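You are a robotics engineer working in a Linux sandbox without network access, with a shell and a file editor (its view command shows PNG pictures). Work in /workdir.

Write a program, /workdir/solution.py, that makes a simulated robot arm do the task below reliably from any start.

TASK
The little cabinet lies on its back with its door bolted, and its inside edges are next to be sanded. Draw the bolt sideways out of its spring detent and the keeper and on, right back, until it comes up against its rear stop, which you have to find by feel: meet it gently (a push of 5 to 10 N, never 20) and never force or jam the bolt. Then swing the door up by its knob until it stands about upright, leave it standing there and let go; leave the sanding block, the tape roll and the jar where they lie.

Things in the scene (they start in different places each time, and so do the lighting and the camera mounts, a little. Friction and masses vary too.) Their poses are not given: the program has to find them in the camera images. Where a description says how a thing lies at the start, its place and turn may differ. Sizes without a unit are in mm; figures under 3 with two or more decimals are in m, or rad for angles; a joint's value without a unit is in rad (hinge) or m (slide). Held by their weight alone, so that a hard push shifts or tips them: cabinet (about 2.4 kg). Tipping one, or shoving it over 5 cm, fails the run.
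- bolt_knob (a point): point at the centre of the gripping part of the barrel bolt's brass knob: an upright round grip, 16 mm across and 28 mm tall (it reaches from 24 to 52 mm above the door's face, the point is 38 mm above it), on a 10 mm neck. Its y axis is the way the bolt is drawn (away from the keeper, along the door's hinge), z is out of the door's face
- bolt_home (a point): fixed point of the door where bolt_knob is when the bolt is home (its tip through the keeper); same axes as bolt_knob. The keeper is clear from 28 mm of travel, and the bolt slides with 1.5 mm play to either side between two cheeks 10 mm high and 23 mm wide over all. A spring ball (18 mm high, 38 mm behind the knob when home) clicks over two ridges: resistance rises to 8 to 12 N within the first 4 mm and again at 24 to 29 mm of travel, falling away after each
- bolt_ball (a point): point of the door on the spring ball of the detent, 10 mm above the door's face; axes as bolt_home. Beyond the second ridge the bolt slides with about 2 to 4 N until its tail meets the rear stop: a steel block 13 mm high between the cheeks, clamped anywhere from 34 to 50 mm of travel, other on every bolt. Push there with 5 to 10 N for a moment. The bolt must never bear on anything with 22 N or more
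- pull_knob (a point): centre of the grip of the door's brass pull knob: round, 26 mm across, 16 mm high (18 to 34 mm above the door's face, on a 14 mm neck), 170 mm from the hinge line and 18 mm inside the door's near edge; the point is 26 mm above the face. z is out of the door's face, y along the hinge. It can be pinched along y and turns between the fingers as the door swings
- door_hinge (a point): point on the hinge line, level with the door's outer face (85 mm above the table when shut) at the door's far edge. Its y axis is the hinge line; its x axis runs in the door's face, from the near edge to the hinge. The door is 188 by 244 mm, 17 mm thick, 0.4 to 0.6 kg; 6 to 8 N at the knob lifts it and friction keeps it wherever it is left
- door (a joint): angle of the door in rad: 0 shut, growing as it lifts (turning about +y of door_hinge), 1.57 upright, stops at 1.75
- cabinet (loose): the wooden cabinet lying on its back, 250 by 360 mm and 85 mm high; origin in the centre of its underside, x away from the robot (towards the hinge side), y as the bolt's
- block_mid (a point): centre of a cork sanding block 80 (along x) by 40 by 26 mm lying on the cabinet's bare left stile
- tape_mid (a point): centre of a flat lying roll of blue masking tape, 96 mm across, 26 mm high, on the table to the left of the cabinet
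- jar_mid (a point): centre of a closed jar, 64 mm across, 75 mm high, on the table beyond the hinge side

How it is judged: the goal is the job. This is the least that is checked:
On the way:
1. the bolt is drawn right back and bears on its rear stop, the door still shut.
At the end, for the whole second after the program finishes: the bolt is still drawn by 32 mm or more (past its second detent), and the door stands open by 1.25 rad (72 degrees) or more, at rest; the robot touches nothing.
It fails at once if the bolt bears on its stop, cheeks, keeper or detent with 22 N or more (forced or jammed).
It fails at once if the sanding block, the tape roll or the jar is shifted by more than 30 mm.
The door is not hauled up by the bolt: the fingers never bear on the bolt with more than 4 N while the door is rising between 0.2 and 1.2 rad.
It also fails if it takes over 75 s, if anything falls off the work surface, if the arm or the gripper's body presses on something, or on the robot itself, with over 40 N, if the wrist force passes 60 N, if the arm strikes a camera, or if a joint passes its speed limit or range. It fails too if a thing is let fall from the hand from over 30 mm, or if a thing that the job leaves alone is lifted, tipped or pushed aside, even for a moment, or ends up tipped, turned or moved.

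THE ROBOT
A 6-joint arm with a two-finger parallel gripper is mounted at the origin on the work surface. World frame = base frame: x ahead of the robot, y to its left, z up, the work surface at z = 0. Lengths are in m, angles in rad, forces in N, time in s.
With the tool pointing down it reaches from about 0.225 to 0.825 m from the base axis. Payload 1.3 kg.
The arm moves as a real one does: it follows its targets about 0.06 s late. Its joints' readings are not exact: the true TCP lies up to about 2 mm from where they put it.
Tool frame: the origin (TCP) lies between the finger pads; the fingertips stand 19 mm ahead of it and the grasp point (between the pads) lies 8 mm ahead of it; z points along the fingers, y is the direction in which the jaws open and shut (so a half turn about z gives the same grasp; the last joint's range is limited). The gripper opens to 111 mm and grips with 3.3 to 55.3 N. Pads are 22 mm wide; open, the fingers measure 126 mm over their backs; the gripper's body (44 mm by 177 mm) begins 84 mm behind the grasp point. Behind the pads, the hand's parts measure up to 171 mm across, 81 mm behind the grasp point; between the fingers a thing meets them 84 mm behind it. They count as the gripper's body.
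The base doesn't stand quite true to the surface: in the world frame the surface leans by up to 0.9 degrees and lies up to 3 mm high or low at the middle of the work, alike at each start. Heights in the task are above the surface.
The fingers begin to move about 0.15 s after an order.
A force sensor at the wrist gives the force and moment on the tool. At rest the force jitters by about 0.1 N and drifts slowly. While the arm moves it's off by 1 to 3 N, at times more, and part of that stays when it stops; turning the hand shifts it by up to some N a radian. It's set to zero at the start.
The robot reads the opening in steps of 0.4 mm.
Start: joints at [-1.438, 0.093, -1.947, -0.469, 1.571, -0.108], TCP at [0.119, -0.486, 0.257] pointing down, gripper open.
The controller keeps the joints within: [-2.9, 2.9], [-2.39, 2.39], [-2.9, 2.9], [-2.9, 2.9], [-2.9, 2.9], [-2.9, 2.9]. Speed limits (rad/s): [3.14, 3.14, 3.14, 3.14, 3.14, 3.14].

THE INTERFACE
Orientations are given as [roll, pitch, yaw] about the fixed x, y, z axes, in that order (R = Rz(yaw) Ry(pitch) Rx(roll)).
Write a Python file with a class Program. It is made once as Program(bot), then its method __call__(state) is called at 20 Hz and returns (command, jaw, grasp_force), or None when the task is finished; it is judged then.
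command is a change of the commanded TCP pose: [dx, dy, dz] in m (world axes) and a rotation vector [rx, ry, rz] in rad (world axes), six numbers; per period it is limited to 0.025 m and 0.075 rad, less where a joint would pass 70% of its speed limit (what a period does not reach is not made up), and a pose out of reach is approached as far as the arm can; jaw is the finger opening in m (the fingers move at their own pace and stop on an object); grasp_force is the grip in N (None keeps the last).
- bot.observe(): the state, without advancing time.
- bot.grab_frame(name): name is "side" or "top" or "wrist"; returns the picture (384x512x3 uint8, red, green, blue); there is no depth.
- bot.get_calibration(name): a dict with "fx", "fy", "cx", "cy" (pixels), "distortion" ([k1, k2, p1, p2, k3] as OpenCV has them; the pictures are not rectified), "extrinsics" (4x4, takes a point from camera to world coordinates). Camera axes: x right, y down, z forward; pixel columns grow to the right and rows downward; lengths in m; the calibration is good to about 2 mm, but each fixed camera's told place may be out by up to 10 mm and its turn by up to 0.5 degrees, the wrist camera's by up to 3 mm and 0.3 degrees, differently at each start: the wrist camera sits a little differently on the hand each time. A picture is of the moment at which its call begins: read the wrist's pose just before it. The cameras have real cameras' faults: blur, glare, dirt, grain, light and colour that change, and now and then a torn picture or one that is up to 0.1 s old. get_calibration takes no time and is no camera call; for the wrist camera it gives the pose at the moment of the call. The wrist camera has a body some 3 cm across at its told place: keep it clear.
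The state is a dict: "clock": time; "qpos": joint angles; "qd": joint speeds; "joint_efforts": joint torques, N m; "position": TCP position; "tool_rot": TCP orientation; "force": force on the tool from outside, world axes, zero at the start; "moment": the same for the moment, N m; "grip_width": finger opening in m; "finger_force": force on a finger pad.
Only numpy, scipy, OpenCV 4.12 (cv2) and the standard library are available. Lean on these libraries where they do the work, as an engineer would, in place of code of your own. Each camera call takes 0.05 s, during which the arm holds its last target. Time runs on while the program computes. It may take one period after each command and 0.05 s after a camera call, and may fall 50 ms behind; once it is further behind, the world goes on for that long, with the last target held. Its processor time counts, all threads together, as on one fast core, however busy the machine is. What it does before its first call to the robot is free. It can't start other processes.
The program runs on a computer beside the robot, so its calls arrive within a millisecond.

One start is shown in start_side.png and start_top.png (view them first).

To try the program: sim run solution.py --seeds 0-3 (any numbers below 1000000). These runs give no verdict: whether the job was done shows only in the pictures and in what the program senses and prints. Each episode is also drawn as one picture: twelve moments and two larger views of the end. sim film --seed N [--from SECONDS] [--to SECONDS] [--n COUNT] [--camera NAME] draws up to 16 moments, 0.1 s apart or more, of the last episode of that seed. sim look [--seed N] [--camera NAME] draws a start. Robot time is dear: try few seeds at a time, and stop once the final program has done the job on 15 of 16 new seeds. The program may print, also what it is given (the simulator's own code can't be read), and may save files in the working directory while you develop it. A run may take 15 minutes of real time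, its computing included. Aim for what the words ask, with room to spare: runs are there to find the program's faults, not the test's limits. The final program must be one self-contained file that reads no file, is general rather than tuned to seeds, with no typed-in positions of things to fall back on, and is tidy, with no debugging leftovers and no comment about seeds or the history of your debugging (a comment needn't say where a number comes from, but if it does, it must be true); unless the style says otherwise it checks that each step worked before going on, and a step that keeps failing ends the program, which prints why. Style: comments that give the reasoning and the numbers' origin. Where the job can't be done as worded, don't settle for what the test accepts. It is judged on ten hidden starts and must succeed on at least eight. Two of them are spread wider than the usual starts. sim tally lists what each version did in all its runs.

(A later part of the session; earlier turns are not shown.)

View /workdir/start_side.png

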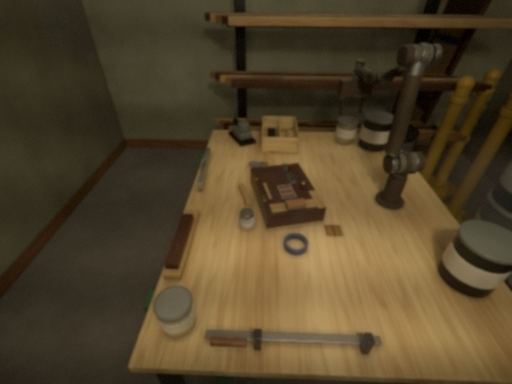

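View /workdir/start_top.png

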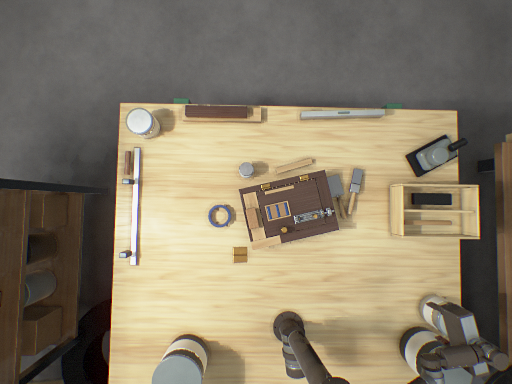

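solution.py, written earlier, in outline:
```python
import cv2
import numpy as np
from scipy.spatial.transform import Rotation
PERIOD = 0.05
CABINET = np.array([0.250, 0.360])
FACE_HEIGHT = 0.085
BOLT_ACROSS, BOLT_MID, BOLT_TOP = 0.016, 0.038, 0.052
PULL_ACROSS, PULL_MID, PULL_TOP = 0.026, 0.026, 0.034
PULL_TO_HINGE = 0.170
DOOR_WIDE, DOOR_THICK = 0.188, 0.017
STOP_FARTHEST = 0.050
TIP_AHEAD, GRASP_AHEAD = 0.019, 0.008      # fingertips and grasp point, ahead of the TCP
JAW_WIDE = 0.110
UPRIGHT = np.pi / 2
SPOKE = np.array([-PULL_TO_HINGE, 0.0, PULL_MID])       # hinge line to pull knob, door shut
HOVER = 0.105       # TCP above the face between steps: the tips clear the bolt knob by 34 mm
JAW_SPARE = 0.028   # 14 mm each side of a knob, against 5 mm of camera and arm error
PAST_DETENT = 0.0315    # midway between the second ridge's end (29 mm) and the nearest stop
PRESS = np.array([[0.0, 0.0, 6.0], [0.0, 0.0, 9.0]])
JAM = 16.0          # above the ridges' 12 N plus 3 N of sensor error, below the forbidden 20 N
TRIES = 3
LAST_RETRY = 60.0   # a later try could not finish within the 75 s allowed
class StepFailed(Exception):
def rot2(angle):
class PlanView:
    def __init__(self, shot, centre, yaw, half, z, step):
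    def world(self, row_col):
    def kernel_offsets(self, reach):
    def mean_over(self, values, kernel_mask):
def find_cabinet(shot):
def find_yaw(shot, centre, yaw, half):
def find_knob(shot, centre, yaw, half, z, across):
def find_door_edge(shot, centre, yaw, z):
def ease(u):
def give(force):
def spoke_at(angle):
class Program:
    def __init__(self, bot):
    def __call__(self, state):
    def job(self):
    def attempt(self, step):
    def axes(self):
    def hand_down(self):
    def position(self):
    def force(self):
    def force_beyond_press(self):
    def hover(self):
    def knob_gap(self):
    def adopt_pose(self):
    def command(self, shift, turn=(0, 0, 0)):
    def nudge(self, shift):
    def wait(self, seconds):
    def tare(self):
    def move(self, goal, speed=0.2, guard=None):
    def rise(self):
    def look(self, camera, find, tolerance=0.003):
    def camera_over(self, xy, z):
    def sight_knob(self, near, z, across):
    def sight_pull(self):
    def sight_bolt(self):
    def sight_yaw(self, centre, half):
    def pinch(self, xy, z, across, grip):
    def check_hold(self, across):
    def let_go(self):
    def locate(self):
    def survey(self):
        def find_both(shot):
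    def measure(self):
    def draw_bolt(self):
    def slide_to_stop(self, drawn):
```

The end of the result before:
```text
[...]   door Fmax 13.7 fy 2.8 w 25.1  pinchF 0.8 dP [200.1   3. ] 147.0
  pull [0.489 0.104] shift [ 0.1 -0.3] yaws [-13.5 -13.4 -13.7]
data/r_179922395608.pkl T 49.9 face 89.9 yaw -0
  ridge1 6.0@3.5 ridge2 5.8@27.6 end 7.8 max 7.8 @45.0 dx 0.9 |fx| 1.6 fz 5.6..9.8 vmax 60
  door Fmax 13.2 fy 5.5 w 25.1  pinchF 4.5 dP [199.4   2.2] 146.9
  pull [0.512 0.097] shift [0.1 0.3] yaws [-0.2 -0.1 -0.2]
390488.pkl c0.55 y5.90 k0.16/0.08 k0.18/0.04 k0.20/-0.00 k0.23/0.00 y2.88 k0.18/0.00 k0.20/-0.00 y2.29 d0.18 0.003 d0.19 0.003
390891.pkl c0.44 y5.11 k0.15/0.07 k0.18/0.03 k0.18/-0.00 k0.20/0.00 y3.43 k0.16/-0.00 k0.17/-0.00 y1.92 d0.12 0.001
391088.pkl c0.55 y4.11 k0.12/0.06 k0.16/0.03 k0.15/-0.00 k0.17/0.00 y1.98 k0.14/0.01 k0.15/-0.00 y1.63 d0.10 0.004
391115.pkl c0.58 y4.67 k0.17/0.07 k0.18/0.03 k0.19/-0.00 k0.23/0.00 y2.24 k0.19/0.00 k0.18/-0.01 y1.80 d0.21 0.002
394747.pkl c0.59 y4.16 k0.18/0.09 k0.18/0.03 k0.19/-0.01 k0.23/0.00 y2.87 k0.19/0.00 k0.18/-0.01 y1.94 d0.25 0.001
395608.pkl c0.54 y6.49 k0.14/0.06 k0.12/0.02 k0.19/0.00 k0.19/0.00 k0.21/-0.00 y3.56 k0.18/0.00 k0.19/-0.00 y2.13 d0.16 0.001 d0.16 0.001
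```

```bash
cd /workdir; sim run solution.py --seeds 106-115 | grep -v 'drawn, pic'; python3 - <<'E'
import glob,cv2,numpy as np
fs=[sorted(glob.glob(f'pics/film_*_{s}.png'))[-1] for s in range(100,116)]
a=[cv2.resize(cv2.imread(f)[675:,:600],(450,338),interpolation=cv2.INTER_AREA) for f in fs]
cv2.imwrite('pics/z.png',np.vstack([np.hstack(a[i:i+4]) for i in range(0,16,4)]))
E
sim tally; sed -n '175,$p' solution.py
```

View /workdir/pics/z.png

```text
seed 106: ran (48.94 s, 0.24 s of it while the program computed)
  peaks (forces smoothed over 0.04 s; joint_speed as a share of its limit): {'wrist_N': 13.99, 'joint_speed': 0.37}
  printed:
    Bolt drawn 36.8 mm, pushed on its stop with 7.5 N
    Door left standing at 90 degrees
seed 107: ran (49.6 s, 0.25 s of it while the program computed)
  peaks (forces smoothed over 0.04 s; joint_speed as a share of its limit): {'wrist_N': 14.21, 'joint_speed': 0.34}
  printed:
    Bolt drawn 36.1 mm, pushed on its stop with 7.8 N
    Door left standing at 91 degrees
seed 108: ran (49.54 s, 0.24 s of it while the program computed)
  peaks (forces smoothed over 0.04 s; joint_speed as a share of its limit): {'wrist_N': 13.67, 'joint_speed': 0.35}
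  printed:
    Bolt drawn 39.4 mm, pushed on its stop with 7.7 N
    Door left standing at 91 degrees
seed 109: ran (47.25 s, 0.25 s of it while the program computed)
  peaks (forces smoothed over 0.04 s; joint_speed as a share of its limit): {'wrist_N': 14.81, 'joint_speed': 0.33}
  printed:
    Bolt drawn 34.0 mm, pushed on its stop with 7.9 N
    Door left standing at 91 degrees
seed 110: ran (48.43 s, 0.23 s of it while the program computed)
  peaks (forces smoothed over 0.04 s; joint_speed as a share of its limit): {'wrist_N': 13.61, 'joint_speed': 0.3}
  printed:
    Bolt drawn 34.7 mm, pushed on its stop with 7.6 N
    Door left standing at 91 degrees
seed 111: ran (51.18 s, 0.23 s of it while the program computed)
  peaks (forces smoothed over 0.04 s; joint_speed as a share of its limit): {'wrist_N': 14.08, 'joint_speed': 0.32}
  printed:
    Bolt drawn 45.9 mm, pushed on its stop with 7.7 N
    Door left standing at 91 degrees
seed 112: ran (49.13 s, 0.23 s of it while the program computed)
  peaks (forces smoothed over 0.04 s; joint_speed as a share of its limit): {'wrist_N': 14.08, 'joint_speed': 0.32}
  printed:
    Bolt drawn 39.5 mm, pushed on its stop with 7.7 N
    Door left standing at 90 degrees
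seed 113: ran (50.45 s, 0.2 s of it while the program computed)
  peaks (forces smoothed over 0.04 s; joint_speed as a share of its limit): {'wrist_N': 14.33, 'joint_speed': 0.34}
  printed:
    Bolt drawn 40.8 mm, pushed on its stop with 7.8 N
    Door left standing at 91 degrees
seed 114: ran (50.81 s, 0.21 s of it while the program computed)
  peaks (forces smoothed over 0.04 s; joint_speed as a share of its limit): {'wrist_N': 14.31, 'joint_speed': 0.31}
  printed:
    Bolt drawn 45.3 mm, pushed on its stop with 7.6 N
    Door left standing at 91 degrees
seed 115: ran (48.53 s, 0.23 s of it while the program computed)
  peaks (forces smoothed over 0.04 s; joint_speed as a share of its limit): {'wrist_N': 12.82, 'joint_speed': 0.32}
  printed:
    Bolt drawn 36.0 mm, pushed on its stop with 7.6 N
    Door left standing at 90 degrees
10 run
version 1, explore.py: 1 runs, on seeds 1; peak wrist force 2 N, highest fall 0 mm, largest shift of a thing to be left alone 0 mm
version 2, dbg.py: 1 runs, on seeds 1; peak wrist force 2 N, highest fall 0 mm, largest shift of a thing to be left alone 0 mm
version 3, dbg.py: 1 runs, on seeds 1; peak wrist force 14 N, highest fall 0 mm, largest shift of a thing to be left alone 3 mm
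version 4, dbg.py: 1 runs, on seeds 1; peak wrist force 14 N, highest fall 0 mm, largest shift of a thing to be left alone 1 mm
version 5, dbg.py: 4 runs, on seeds 2-5; peak wrist force 14 N, highest fall 0 mm, largest shift of a thing to be left alone 12 mm
version 6, dbg.py: 6 runs, on seeds 4-9; peak wrist force 14 N, highest fall 0 mm, largest shift of a thing to be left alone 22 mm
version 7, fault.py: 1 runs, on seeds 10; peak wrist force 15 N, highest fall 0 mm, largest shift of a thing to be left alone 11 mm
version 8, dbg.py: 6 runs, on seeds 100-105; peak wrist force 14 N, highest fall 0 mm, largest shift of a thing to be left alone 37 mm
version 9, solution.py as it stands: 10 runs, on seeds 106-115; peak wrist force 15 N, highest fall 0 mm, largest shift of a thing to be left alone 20 mm

def ease(u):
    return u * u * (3 - 2 * u)


def give(force):
    """Step per period that yields to a force, ignoring 0.5 N of jitter and drift.

    The arm measured from 1 N/mm (across its reach) to 10 N/mm (downwards); 0.06 mm per N
    takes off at most 60 % of the force in one period.
    """
    return np.clip(6e-5 * (force - np.clip(force, -0.5, 0.5)), -4e-4, 4e-4)


def spoke_at(angle):
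    """From the hinge line to the pull knob's centre, in door axes, at this door angle."""
    return Rotation.from_euler("y", angle).apply(SPOKE)


class Program:
    """The steps are generators that yield one command per period."""

    def __init__(self, bot):
        self.bot = bot
        self.state = bot.observe()
        self.jaw, self.grip = JAW_WIDE, 10.0
        self.target = self.attitude = None      # the commanded TCP pose
        self.force_zero = np.zeros(3)
        self.centre = None                      # (x, y) of the cabinet, roughly
        self.yaw = 0.0                          # of the door
        self.face = FACE_HEIGHT                 # z of the door's face
        self.pull = self.bolt = None            # (x, y) of the knobs, door shut
        self.home_gap = None                    # between the knobs along y, bolt home
        self.retries = 0                        # of the present step
        self.angle = 0.0                        # of the door
        self.steps = self.job()

    def __call__(self, state):
        self.state = state
        try:
            return next(self.steps, None)
        except StepFailed as why:
            print(f"Gave up at {state['clock']:.1f} s: {why}")
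            return None

    def job(self):
        self.adopt_pose()
        yield from self.attempt(self.locate)
        yield from self.attempt(self.draw_bolt)
        yield from self.attempt(self.open_door)

    def attempt(self, step):
        """Run a step; after a failure get the hand clear and try again while there is time."""
        for retries in range(TRIES):
            self.retries = retries
            try:
                return (yield from step())
            except StepFailed as why:
                print(f"{step.__name__} failed at {self.state['clock']:.1f} s: {why}")
                yield from self.let_go()
                if retries == TRIES - 1 or self.state["clock"] > LAST_RETRY:
                    raise

    # ---- moving and sensing

    @property
    def axes(self):
        return Rotation.from_euler("z", self.yaw).as_matrix()

    @property
    def hand_down(self):
        """Fingers down, jaws along the hinge, wrist camera on the hinge's side."""
        return Rotation.from_euler("xyz", [np.pi, 0, self.yaw])

    @property
    def position(self):
        return np.array(self.state["position"])

    @property
    def force(self):
        """Force on the hand since the last tare, in door axes."""
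        return (self.state["force"] - self.force_zero) @ self.axes

    @property
    def force_beyond_press(self):
        return self.force - np.clip(self.force, *PRESS)

    @property
    def hover(self):
        """A TCP height that clears the door; it goes up with the pull knob."""
        return self.face + HOVER + spoke_at(self.angle)[2] - PULL_MID

    @property
    def knob_gap(self):
        return (self.pull - self.bolt) @ self.axes[:2, 1]

    def adopt_pose(self):
        """Take the measured pose for the commanded one, which the robot does not report."""
        self.target = self.position
        self.attitude = Rotation.from_euler("xyz", self.state["tool_rot"])

    def command(self, shift, turn=(0, 0, 0)):
        self.target = self.target + shift
        self.attitude = Rotation.from_rotvec(turn) * self.attitude
        return np.r_[shift, turn], self.jaw, self.grip

    def nudge(self, shift):
        """Command a shift given in door axes."""
        return self.command(self.axes @ shift)

    def wait(self, seconds):
        for _ in range(round(seconds / PERIOD)):
            yield np.zeros(6), self.jaw, self.grip

    def tare(self):
        """Come to rest and zero the force: every move leaves an offset of its own."""
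        yield from self.wait(0.15)
        samples = []
        for _ in range(4):
            yield from self.wait(PERIOD)
            samples.append(self.state["force"])
        self.force_zero = np.mean(samples, axis=0)

    def move(self, goal, speed=0.2, guard=None):
        """Go straight to `goal` with the hand down; `guard` is the most force to put up with.

        Easing peaks at 1.5 times the mean speed: 19 mm and 0.045 rad a period at most, within
        the controller's 25 mm and 0.075 rad, so no part of a command is dropped.
        """
        shift = np.asarray(goal) - self.target
        turn = (self.hand_down * self.attitude.inv()).as_rotvec()
        seconds = max(np.linalg.norm(shift) / speed, np.linalg.norm(turn) / 0.6, 0.4)
        for share in np.diff(ease(np.linspace(0, 1, int(seconds / PERIOD) + 2))):
            yield self.command(shift * share, turn * share)
            if guard and np.linalg.norm(self.force) > guard:
                raise StepFailed("the hand met something on its way down")

    def rise(self):
        yield from self.move([*self.target[:2], max(self.hover, self.target[2])], speed=0.1)

    def look(self, camera, find, tolerance=0.003):
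        """What `find` makes of a fresh picture, once two agree (one may be torn or stale)."""
        yield from self.wait(0.3)               # the arm's 0.06 s lag and a 0.1 s old picture
        found, why = [], f"the {camera} pictures disagree"
        for _ in range(2 * TRIES):
            cal = self.bot.get_calibration(camera)
            try:
                result = find((self.bot.grab_frame(camera), cal))
            except StepFailed as failure:
                why = failure
            else:
                numbers = np.r_[result]
                if any(np.abs(numbers - earlier).max() < tolerance for earlier in found):
                    return result
                found.append(numbers)
            yield from self.wait(PERIOD)
        raise StepFailed(why)

    def camera_over(self, xy, z):
        """The TCP position at height z that puts the wrist camera over `xy`.

        Each retry looks from 20 mm further to the side, in case glare hid what was sought.
        """
        xy = xy + self.axes[:2, 1] * 0.020 * self.retries
        state = self.bot.observe()
        mount = np.asarray(self.bot.get_calibration("wrist")["extrinsics"])[:3, 3] - state["position"]
        turn = self.hand_down * Rotation.from_euler("xyz", state["tool_rot"]).inv()
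        return np.r_[xy - turn.apply(mount)[:2], z]

    def sight_knob(self, near, z, across):
        """Measure a knob from straight above, where an error in its height does not shift it."""
        yield from self.move(self.camera_over(near, self.hover))
        return (yield from self.look("wrist", lambda shot: find_knob(
            shot, near, self.yaw, (0.025, 0.025), z, across)))

    def sight_pull(self):
        self.pull = yield from self.sight_knob(self.pull, self.face + PULL_TOP, PULL_ACROSS)

    def sight_bolt(self):
        self.bolt = yield from self.sight_knob(self.bolt, self.face + BOLT_TOP, BOLT_ACROSS)

    def sight_yaw(self, centre, half):
        # 0.01 rad is 0.5 mm over the bolt's travel, a third of its play.
        self.yaw = yield from self.look(
            "wrist", lambda shot: find_yaw(shot, centre, self.yaw, half), tolerance=0.01)

    # ---- holding a knob

    def pinch(self, xy, z, across, grip):
        """Come down round a knob and close on it, giving way so as not to push it sideways."""
        self.jaw, self.grip = across + JAW_SPARE, 5.0
        yield from self.move([*xy, self.hover])
        yield from self.tare()
        yield from self.move([*xy, z + GRASP_AHEAD], speed=0.06, guard=10.0)
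        yield from self.tare()
        # Close slowly and weakly: the finger that touches first steers the hand to the middle.
        while self.jaw > across - 0.006:
            self.jaw -= 0.025 * PERIOD
            yield self.nudge(give(self.force) * [0, 2, 0])
        self.jaw = 0.0
        for squeeze in np.interp(np.arange(16), [4, 12], [self.grip, grip]):
            self.grip = squeeze
            yield self.nudge(give(self.force))
        self.check_hold(across)

    def check_hold(self, across):
        # The necks are 6 and 12 mm thinner than the grips, and the pads sink in 1 to 3 mm.
        width = self.state["grip_width"]
        if abs(width - across) > 0.005:
            raise StepFailed(f"the fingers are {width * 1000:.0f} mm apart "
                             f"on a {across * 1000:.0f} mm knob")

    def let_go(self):
        """Open and lift clear.  The push along the jaws is taken off first, or the sprung arm
        would follow the knob with a finger."""
        if self.jaw == 0.0:
            for _ in range(round(1.5 / PERIOD)):
                if abs(self.force[1]) < 2.5:
                    break
                yield self.nudge(give(self.force) * [0, 1.5, 0])
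            self.jaw = max(self.state["grip_width"], BOLT_ACROSS) + JAW_SPARE
            yield from self.wait(0.6)
        yield from self.rise()

    # ---- the steps

    def locate(self):
        """The close look checks the survey, so a failure in either starts both afresh."""
        yield from self.survey()
        yield from self.measure()

    def survey(self):
        """Find the cabinet, then from high above it the door's yaw and both knobs."""
        if self.centre is None:                 # only once: from then on the arm is in the way
            # The tolerance allows for one step of find_cabinet's 4 degree grid.
            self.centre, self.yaw = yield from self.look("top", find_cabinet, tolerance=0.08)
        centre = self.centre
        # With the TCP 0.25 m above the face the wrist camera takes in the cabinet's whole width.
        over = self.camera_over(centre + rot2(self.yaw) @ [0.02, 0], self.face + 0.25)
        yield from self.move([*self.target[:2], over[2]])
        yield from self.move(over, speed=0.25)
        yield from self.sight_yaw(centre, CABINET / 2)
        # At the start the arm hangs about 1 cm off its command; having moved, it has caught up.
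        self.adopt_pose()

        def find_both(shot):
            # Wide search windows, laid out from the pictures: both knobs are on the door's near
            # half, away from the brass hinges, and the bolt's is on the keeper's side (-y).
            axes = rot2(self.yaw)
            pull = find_knob(shot, centre + axes @ [-0.07, 0.03], self.yaw, (0.07, 0.12),
                             self.face + PULL_TOP, PULL_ACROSS)
            bolt = find_knob(shot, pull + axes @ [0.03, -0.13], self.yaw, (0.05, 0.08),
                             self.face + BOLT_TOP, BOLT_ACROSS)
            return pull, bolt
        self.pull, self.bolt = yield from self.look("wrist", find_both)

    def measure(self):
        """Sight both knobs closely, and touch the pull knob's top for the height of the face:
        table and arm together may be some 7 mm out in z, nearly half that knob's grip."""
        yield from self.sight_pull()
        self.jaw = 0.001                        # shut, but holding nothing
        expected = self.face + PULL_TOP + TIP_AHEAD
        yield from self.move([*self.pull, self.hover])
        yield from self.move([*self.pull, expected + 0.014], speed=0.08)
        yield from self.tare()
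        while self.force[2] < 4.0:              # above the sensor's 3 N error in motion
            if self.target[2] < expected - 0.014:
                raise StepFailed("the pull knob is not where it was seen")
            yield self.nudge([0, 0, -0.008 * PERIOD])
        height = self.position[2]
        yield from self.wait(0.15)
        if self.force[2] < 2.0:
            raise StepFailed("the touch on the pull knob did not last")
        self.face += height - expected
        yield from self.rise()
        yield from self.sight_bolt()
        yield from self.sight_yaw((self.pull + self.bolt) / 2, (0.08, 0.14))
        self.home_gap = self.knob_gap

    def draw_bolt(self):
        """Draw the bolt to its stop, and see that it has moved on the door.  The hand's own
        travel cannot show that: it would be the same if the cabinet had slid instead."""
        if self.retries:
            yield from self.sight_bolt()
        # The pads push the knob, so the grip only has to exceed the push.
        yield from self.pinch(self.bolt, self.face + BOLT_MID, BOLT_ACROSS, grip=25.0)
        push = yield from self.slide_to_stop(self.home_gap - self.knob_gap)
        yield from self.let_go()
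        yield from self.sight_bolt()
        yield from self.sight_pull()
        drawn = self.home_gap - self.knob_gap
        if drawn < PAST_DETENT:
            raise StepFailed(f"the bolt is drawn only {drawn * 1000:.0f} mm")
        print(f"Bolt drawn {drawn * 1000:.1f} mm, pushed on its stop with {push:.1f} N")

    def slide_to_stop(self, drawn):
        """Slide the held bolt, already `drawn` so far, until it bears on its stop for 0.8 s.

        Sideways the hand follows the cheeks by force.  Returns the push on the stop.
        """
        start = self.position
        for _ in range(round(0.6 / PERIOD)):
            yield self.nudge(give(self.force_beyond_press))
        sliding, held = [3.0], []               # 3 N: the middle of the task's 2 to 4 N
        for _ in range(round(20.0 / PERIOD)):
            travel = drawn + (self.position - start) @ self.axes[:, 1]
            push = -self.force[1]
            self.bolt = self.position[:2]
            self.check_hold(BOLT_ACROSS)
            if np.linalg.norm(self.force_beyond_press) > JAM:
                raise StepFailed(f"the bolt sticks at {travel * 1000:.0f} mm")
            if travel > STOP_FARTHEST + 0.010:
                break
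            if 0.010 < travel < 0.022:          # free of both ridges
                sliding.append(push)
            # 5.3 N on top of the sliding friction puts over 5 N on the stop itself and keeps the
            # whole push under 10 N.  Once that is reached, a sag of 1 N still counts as holding.
            enough = np.clip(np.median(sliding) + 5.3, 7.5, 9.0) - (1.0 if held else 0.0)
            step = give(self.force_beyond_press)
            if travel > PAST_DETENT and push > enough:
                held.append(push)
                if len(held) * PERIOD >= 0.8:
                    return np.mean(held)
                step[:] = 0.0
            else:
                held.clear()
                # Slower from the second ridge on: at 4 mm/s the push rises about 0.3 N a period.
                step[1] = (0.007 if travel < 0.022 else 0.004) * PERIOD
            yield self.nudge(step)
        raise StepFailed("the bolt's rear stop was not felt")

    def open_door(self):
        """Carry the pull knob round the hinge; the hand stays upright and the knob turns in it."""
        hinge = np.r_[self.pull, self.face + PULL_MID] - self.axes @ SPOKE
        knob = hinge + self.axes @ spoke_at(self.angle)
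        if not self.retries:                    # later tries go on from where the door was left
            yield from self.sight_yaw(self.pull, (0.08, 0.12))
        # Only friction carries the 6 to 8 N lift, while the knob twists: grip firmly.
        yield from self.pinch(knob[:2], knob[2], PULL_ACROSS, grip=35.0)
        hinge_of_hand = self.position - self.axes @ spoke_at(self.angle)
        periods = max(round(4.5 * (UPRIGHT - self.angle) / PERIOD), 2)      # 4.5 s a radian
        angles = self.angle + (UPRIGHT - self.angle) * ease(np.linspace(0, 1, periods))
        for step in np.diff(spoke_at(angles), axis=0):
            # Drive along the arc and give way across it, so the cabinet is not dragged about.
            along = step / max(np.linalg.norm(step), 1e-9)
            yield self.nudge(step + give(self.force - along * (self.force @ along)))
            self.check_hold(PULL_ACROSS)
            x, _, z = (self.position - hinge_of_hand) @ self.axes
            self.angle = np.arctan2(z, -x) - np.arctan2(PULL_MID, PULL_TO_HINGE)
            if np.linalg.norm(self.force) > 20.0:       # over twice the lift it should need
                raise StepFailed(f"the door resists at {self.angle:.2f} rad")
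        yield from self.wait(0.3)
        yield from self.let_go()
        # See that it stays up.  Near upright its free edge moves almost level.
        edge = hinge + self.axes @ [-DOOR_THICK, 0, DOOR_WIDE]
        yield from self.move(self.camera_over(edge[:2], self.hover))
        beyond = yield from self.look(
            "wrist", lambda shot: find_door_edge(shot, edge, self.yaw, edge[2]))
        self.angle = UPRIGHT + beyond / DOOR_WIDE
        if self.angle < UPRIGHT - 0.15:         # half way to the 1.25 rad that is needed
            raise StepFailed(f"the door stands at only {self.angle:.2f} rad")
        print(f"Door left standing at {np.degrees(self.angle):.0f} degrees")
```

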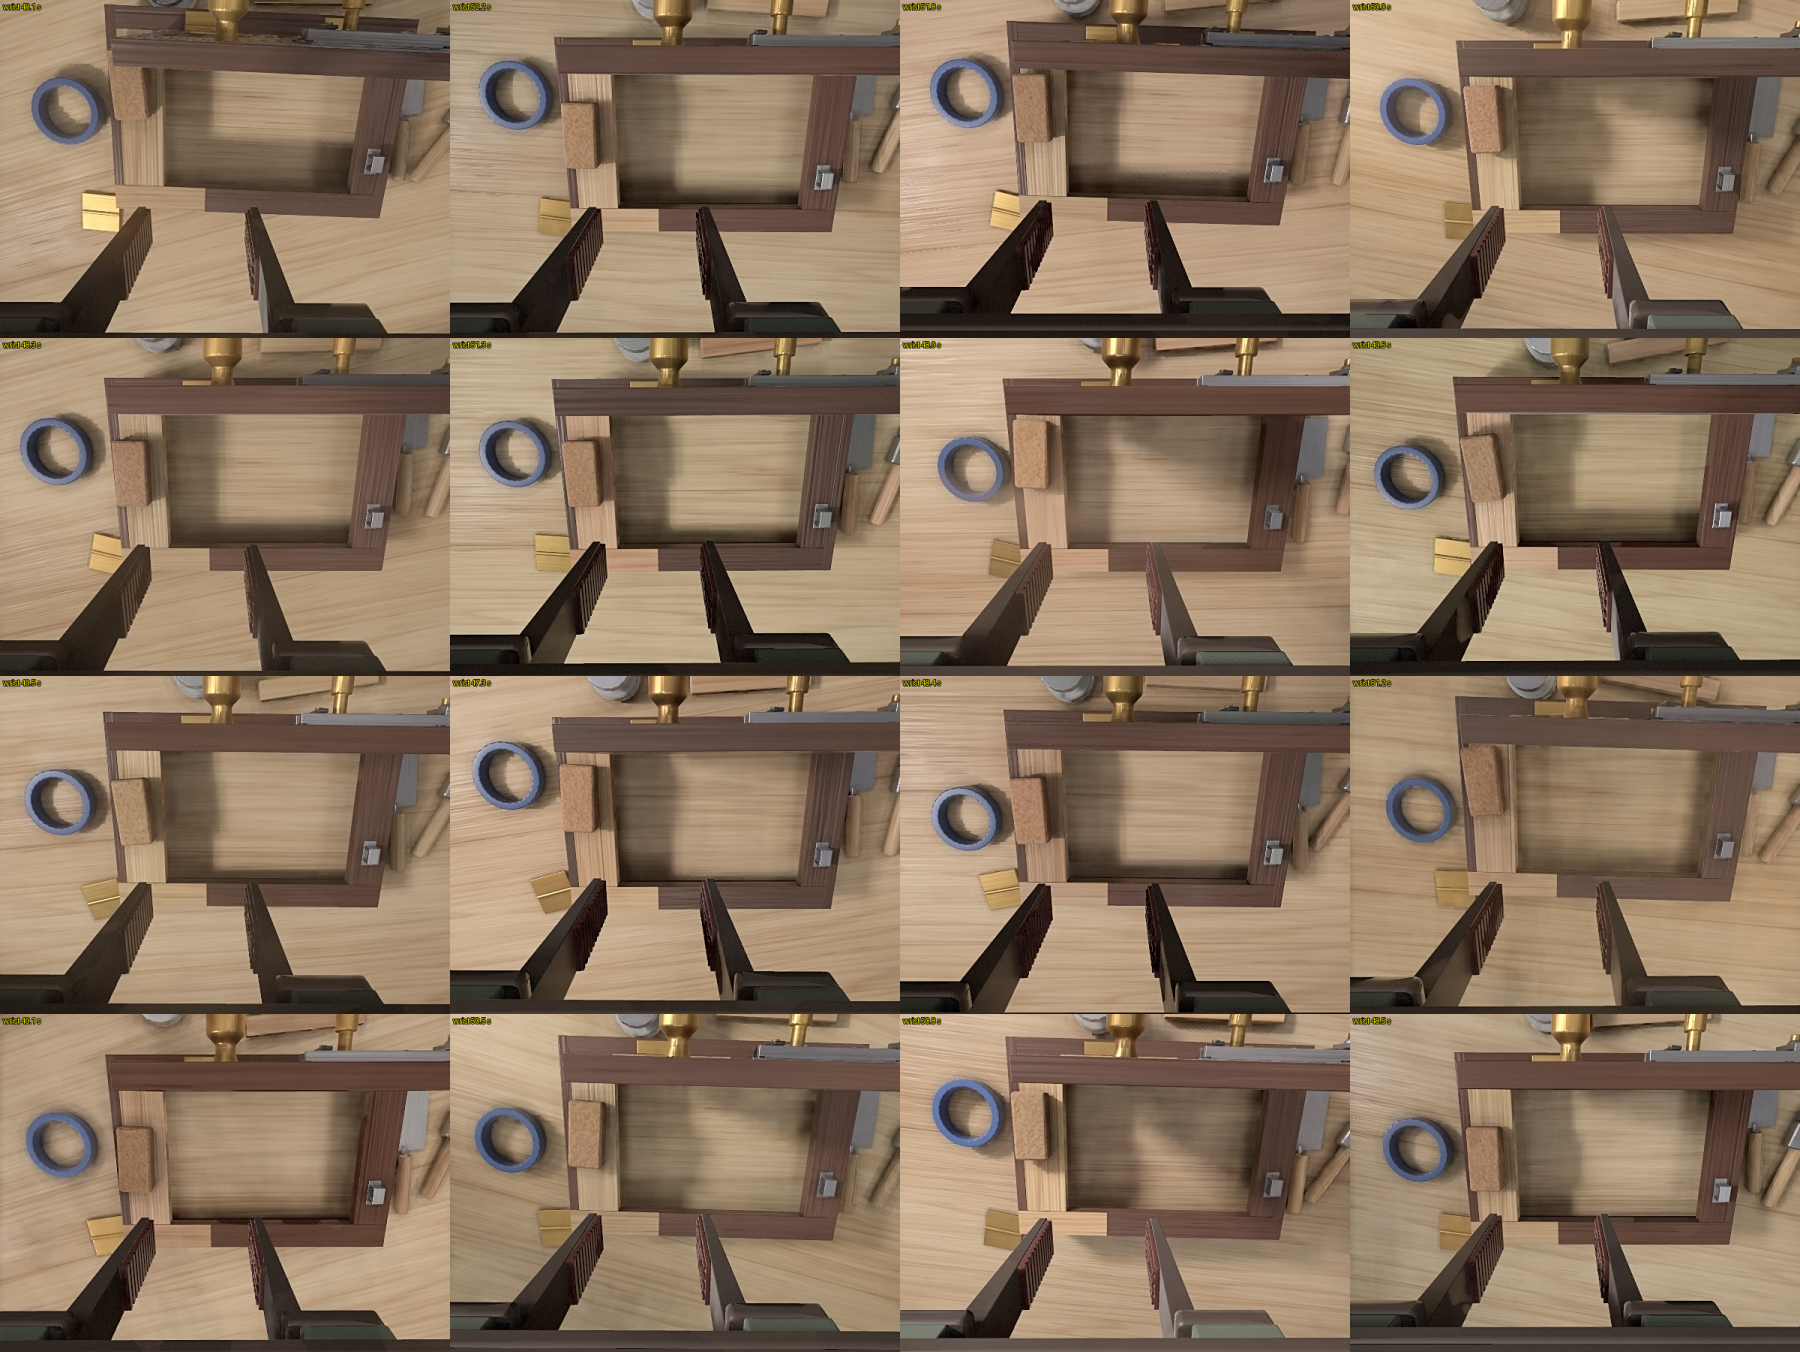

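```bash
cd /workdir; cat > sw.py <<'E'
import pickle,glob,sys,numpy as np
from solution import rot2
for k in sys.argv[1:]:
    f=sorted(glob.glob('data/r_*'))[int(k)];L=pickle.load(open(f,'rb'))['log'];print(f)
    i0=[i for i,l in enumerate(L) if l['names'] and l['names'][-1]=='open_door']
    A=np.eye(3);A[:2,:2]=rot2(L[i0[0]]['yaw'])
    o=[L[i] for i in i0];m0=np.mean([l['moment'] for l in L[i0[0]-45:i0[0]-38]],0)
    p0=o[0]['position']
    for j in range(0,len(o)-5,7):
        w=o[j:j+7];F=-np.mean([l['f'] for l in w],0);M=(np.mean([l['moment'] for l in w],0)-m0)@A
        s=(np.mean([l['position'] for l in w],0)-p0)@A+[-.17,0,.026];ph=np.arctan2(s[2],-s[0])
        T=F[0]*np.sin(ph)+F[2]*np.cos(ph);R=-F[0]*np.cos(ph)+F[2]*np.sin(ph)
        print('%.1f th %3.0f r %.1f H %.1f V %.1f Y %.1f T %.1f R %.1f My %.2f Mx %.2f w %.1f pitch %.0f'%(w[3]['clock'],np.degrees(ph-.152),np.hypot(s[0],s[2])*1e3,F[0],F[2],F[1],T,R,M[1],M[0],w[3]['grip_width']*1e3,np.degrees(w[3]['tool_rot'][1])))
E
python3 sw.py -6 -5 -4; python3 - <<'E'
import pickle,glob,numpy as np
from solution import rot2
for f in sorted(glob.glob('data/r_*'))[-6:]:
    L=pickle.load(open(f,'rb'))['log'];s=[l for l in L if l['names'] and l['names'][-1]=='slide_to_stop']
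    F=np.array([l['f'] for l in s]);M=np.array([l['moment'][:2]@rot2(l['yaw']) for l in s]);X=np.c_[F,np.ones(len(F))]
    print(np.linalg.lstsq(X,M,rcond=None)[0].T.round(3).tolist())
E
sim film --seed 100 --from 36 --to 45 --n 12 --camera side
```

```text
data/r_179922390488.pkl
37.2 th  -0 r 171.9 H 0.4 V -2.9 Y -1.9 T -2.8 R -0.8 My 0.09 Mx 0.49 w 25.1 pitch 0
37.6 th   0 r 172.2 H -1.2 V 2.7 Y -2.9 T 2.5 R 1.6 My -0.25 Mx 0.80 w 25.1 pitch 0
37.9 th   2 r 173.0 H 1.5 V 8.2 Y -0.8 T 8.4 R 0.0 My 0.39 Mx 0.51 w 25.1 pitch 1
38.3 th   6 r 172.0 H 4.8 V 8.7 Y 0.5 T 9.6 R -2.5 My 1.09 Mx 0.06 w 25.1 pitch 0
38.6 th  11 r 171.2 H 4.4 V 8.4 Y 0.8 T 9.4 R -1.3 My 1.06 Mx -0.18 w 25.1 pitch -0
39.0 th  16 r 171.3 H 3.5 V 8.6 Y 1.7 T 9.3 R 0.4 My 1.00 Mx -0.30 w 25.1 pitch -0
39.3 th  21 r 171.4 H 4.0 V 8.6 Y 1.5 T 9.4 R 0.9 My 0.99 Mx -0.30 w 25.1 pitch -0
39.7 th  27 r 171.6 H 4.6 V 7.8 Y 1.2 T 9.0 R 0.9 My 1.10 Mx -0.23 w 25.1 pitch 0
40.0 th  34 r 171.8 H 1.4 V 11.3 Y -0.3 T 9.2 R 6.6 My 0.51 Mx 0.09 w 25.1 pitch -0
40.4 th  41 r 171.6 H 4.2 V 7.5 Y -0.0 T 8.1 R 3.0 My 1.17 Mx -0.01 w 25.1 pitch -0
40.7 th  48 r 169.1 H 4.8 V 6.8 Y -0.7 T 7.8 R 3.0 My 1.25 Mx 0.11 w 25.1 pitch -0
41.1 th  54 r 167.7 H 5.2 V 6.7 Y 0.0 T 7.7 R 3.6 My 1.28 Mx 0.12 w 25.1 pitch -0
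41.4 th  61 r 166.9 H 5.3 V 5.9 Y 0.2 T 7.0 R 3.7 My 1.36 Mx 0.10 w 25.1 pitch -0
41.8 th  68 r 166.8 H 5.7 V 4.9 Y 0.5 T 6.7 R 3.4 My 1.45 Mx 0.10 w 25.1 pitch -0
42.1 th  74 r 167.9 H 7.0 V 2.6 Y 0.5 T 7.2 R 1.7 My 1.59 Mx 0.07 w 25.1 pitch -0
42.5 th  80 r 170.8 H 7.1 V -0.3 Y 1.1 T 7.1 R -0.5 My 1.67 Mx 0.02 w 25.1 pitch -1
42.8 th  85 r 173.8 H 6.8 V -1.7 Y 1.2 T 6.8 R -1.3 My 1.62 Mx -0.00 w 25.1 pitch -1
43.2 th  88 r 176.1 H 6.6 V -2.3 Y 0.9 T 6.8 R -1.5 My 1.53 Mx 0.02 w 25.1 pitch -1
43.5 th  91 r 177.8 H 6.0 V -2.6 Y 1.0 T 6.3 R -1.5 My 1.49 Mx 0.02 w 25.1 pitch -1
43.9 th  92 r 178.7 H 5.9 V -2.7 Y 0.9 T 6.3 R -1.5 My 1.43 Mx 0.06 w 25.1 pitch -1
data/r_179922390891.pkl
39.0 th  -0 r 172.0 H -0.5 V -0.4 Y -0.2 T -0.5 R 0.5 My -0.08 Mx 0.12 w 25.1 pitch -0
39.4 th   0 r 172.0 H -6.0 V 2.4 Y -0.3 T 1.4 R 6.3 My -1.16 Mx 0.02 w 25.1 pitch 0
39.7 th   0 r 172.4 H -4.6 V 7.8 Y -0.8 T 6.9 R 5.8 My -0.96 Mx 0.03 w 25.1 pitch 1
40.1 th   4 r 172.4 H 3.7 V 7.6 Y -3.2 T 8.2 R -1.9 My 0.85 Mx 0.51 w 25.1 pitch 1
40.4 th   8 r 172.5 H 4.5 V 8.8 Y -2.6 T 9.7 R -1.8 My 1.11 Mx 0.49 w 25.1 pitch 1
40.8 th  12 r 172.4 H 5.7 V 7.5 Y -2.5 T 9.0 R -2.7 My 1.38 Mx 0.43 w 25.1 pitch 1
41.1 th  18 r 172.1 H 6.3 V 7.2 Y -1.9 T 9.3 R -2.4 My 1.52 Mx 0.38 w 25.1 pitch 1
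41.5 th  24 r 171.1 H 5.8 V 7.2 Y -2.1 T 9.2 R -1.0 My 1.45 Mx 0.33 w 25.1 pitch 1
41.8 th  31 r 170.9 H 3.4 V 8.6 Y -1.4 T 8.7 R 3.0 My 0.93 Mx 0.21 w 25.1 pitch 1
42.2 th  41 r 171.5 H 5.7 V 5.7 Y -1.3 T 8.0 R 0.6 My 1.46 Mx 0.31 w 25.1 pitch -0
42.5 th  48 r 171.9 H 6.4 V 5.0 Y -1.6 T 8.1 R 0.6 My 1.58 Mx 0.33 w 25.1 pitch -0
42.9 th  54 r 172.3 H 6.3 V 4.7 Y -1.4 T 7.7 R 1.3 My 1.58 Mx 0.31 w 25.1 pitch -0
43.2 th  61 r 172.8 H 6.1 V 4.2 Y -1.5 T 7.1 R 1.8 My 1.58 Mx 0.31 w 25.1 pitch -0
43.6 th  67 r 173.3 H 6.2 V 3.1 Y -1.5 T 6.7 R 1.6 My 1.57 Mx 0.30 w 25.1 pitch -0
43.9 th  73 r 173.8 H 6.2 V 2.6 Y -1.2 T 6.5 R 1.7 My 1.54 Mx 0.29 w 25.1 pitch -0
44.3 th  78 r 174.2 H 5.6 V 2.3 Y -1.1 T 5.7 R 2.0 My 1.52 Mx 0.27 w 25.1 pitch -1
44.6 th  83 r 174.6 H 6.2 V 1.7 Y -1.3 T 6.1 R 1.8 My 1.50 Mx 0.26 w 25.1 pitch -1
45.0 th  87 r 174.9 H 5.4 V 1.6 Y -1.5 T 5.3 R 2.1 My 1.46 Mx 0.24 w 25.1 pitch -1
45.3 th  89 r 175.2 H 5.7 V 0.8 Y -0.9 T 5.5 R 1.6 My 1.44 Mx 0.21 w 25.1 pitch -1
45.7 th  91 r 175.3 H 5.3 V 0.8 Y -1.0 T 5.1 R 1.7 My 1.41 Mx 0.20 w 25.1 pitch -1
data/r_179922391088.pkl
40.9 th  -0 r 172.0 H -0.3 V -0.2 Y -0.0 T -0.2 R 0.3 My -0.04 Mx -0.00 w 25.1 pitch -0
41.2 th  -0 r 172.1 H -4.6 V 1.8 Y -0.8 T 1.1 R 4.8 My -0.96 Mx 0.10 w 25.1 pitch 0
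41.6 th   1 r 173.1 H -2.3 V 7.4 Y -0.2 T 7.0 R 3.4 My -0.49 Mx 0.08 w 25.1 pitch 1
41.9 th   5 r 172.1 H 4.4 V 7.9 Y -0.1 T 8.7 R -2.5 My 1.00 Mx -0.03 w 25.1 pitch 1
42.3 th  10 r 170.1 H 4.1 V 7.7 Y 0.6 T 8.7 R -1.4 My 1.10 Mx -0.05 w 25.1 pitch 0
42.6 th  16 r 170.0 H 4.7 V 7.9 Y 0.8 T 9.2 R -1.0 My 1.12 Mx -0.07 w 25.1 pitch 0
43.0 th  21 r 170.1 H 5.2 V 7.1 Y 0.3 T 8.8 R -1.0 My 1.22 Mx -0.05 w 25.1 pitch -0
43.3 th  27 r 170.2 H 4.4 V 7.0 Y -0.1 T 8.2 R 0.6 My 1.17 Mx -0.04 w 25.1 pitch -0
43.7 th  35 r 170.8 H 1.4 V 10.2 Y -0.7 T 8.4 R 5.9 My 0.42 Mx 0.10 w 25.1 pitch -0
44.0 th  41 r 170.1 H 5.2 V 6.4 Y -0.2 T 8.1 R 1.6 My 1.24 Mx 0.11 w 25.1 pitch -0
44.4 th  48 r 168.8 H 5.0 V 6.5 Y -0.5 T 7.7 R 2.6 My 1.26 Mx 0.15 w 25.1 pitch -0
44.7 th  55 r 168.4 H 5.5 V 5.8 Y -0.2 T 7.6 R 2.7 My 1.33 Mx 0.13 w 25.1 pitch -0
45.1 th  61 r 168.3 H 5.9 V 4.8 Y 0.1 T 7.2 R 2.5 My 1.40 Mx 0.14 w 25.1 pitch -0
45.4 th  68 r 169.3 H 6.4 V 3.1 Y -0.1 T 6.9 R 1.6 My 1.52 Mx 0.12 w 25.1 pitch -0
45.8 th  74 r 171.3 H 6.8 V 1.6 Y 0.6 T 7.0 R 0.7 My 1.57 Mx 0.09 w 25.1 pitch -1
46.1 th  80 r 173.2 H 6.6 V 0.6 Y 0.2 T 6.6 R 0.4 My 1.54 Mx 0.08 w 25.1 pitch -1
46.5 th  84 r 174.9 H 6.0 V -0.2 Y 0.5 T 6.0 R 0.1 My 1.47 Mx 0.06 w 25.1 pitch -1
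46.8 th  88 r 176.2 H 5.6 V -0.8 Y 0.5 T 5.7 R -0.1 My 1.41 Mx 0.06 w 25.1 pitch -1
47.2 th  91 r 177.1 H 5.5 V -0.9 Y 0.2 T 5.6 R 0.0 My 1.35 Mx 0.07 w 25.1 pitch -1
47.5 th  92 r 177.7 H 5.2 V -1.2 Y 0.4 T 5.3 R -0.2 My 1.33 Mx 0.07 w 25.1 pitch -1
[[0.057, 0.146, 0.013, 0.081], [-0.181, -0.002, -0.003, 0.022]]
[[-0.028, 0.141, 0.019, -0.034], [-0.161, 0.009, 0.003, 0.048]]
[[0.015, 0.142, 0.024, 0.023], [-0.167, 0.002, 0.003, 0.029]]
[[-0.005, 0.14, 0.019, -0.035], [-0.174, 0.004, 0.002, -0.028]]
[[0.034, 0.143, 0.015, 0.01], [-0.183, -0.003, 0.007, 0.0]]
[[-0.001, 0.147, 0.006, 0.206], [-0.159, -0.003, -0.002, 0.058]]
picture: /workdir/pics/part_0_100.png
```

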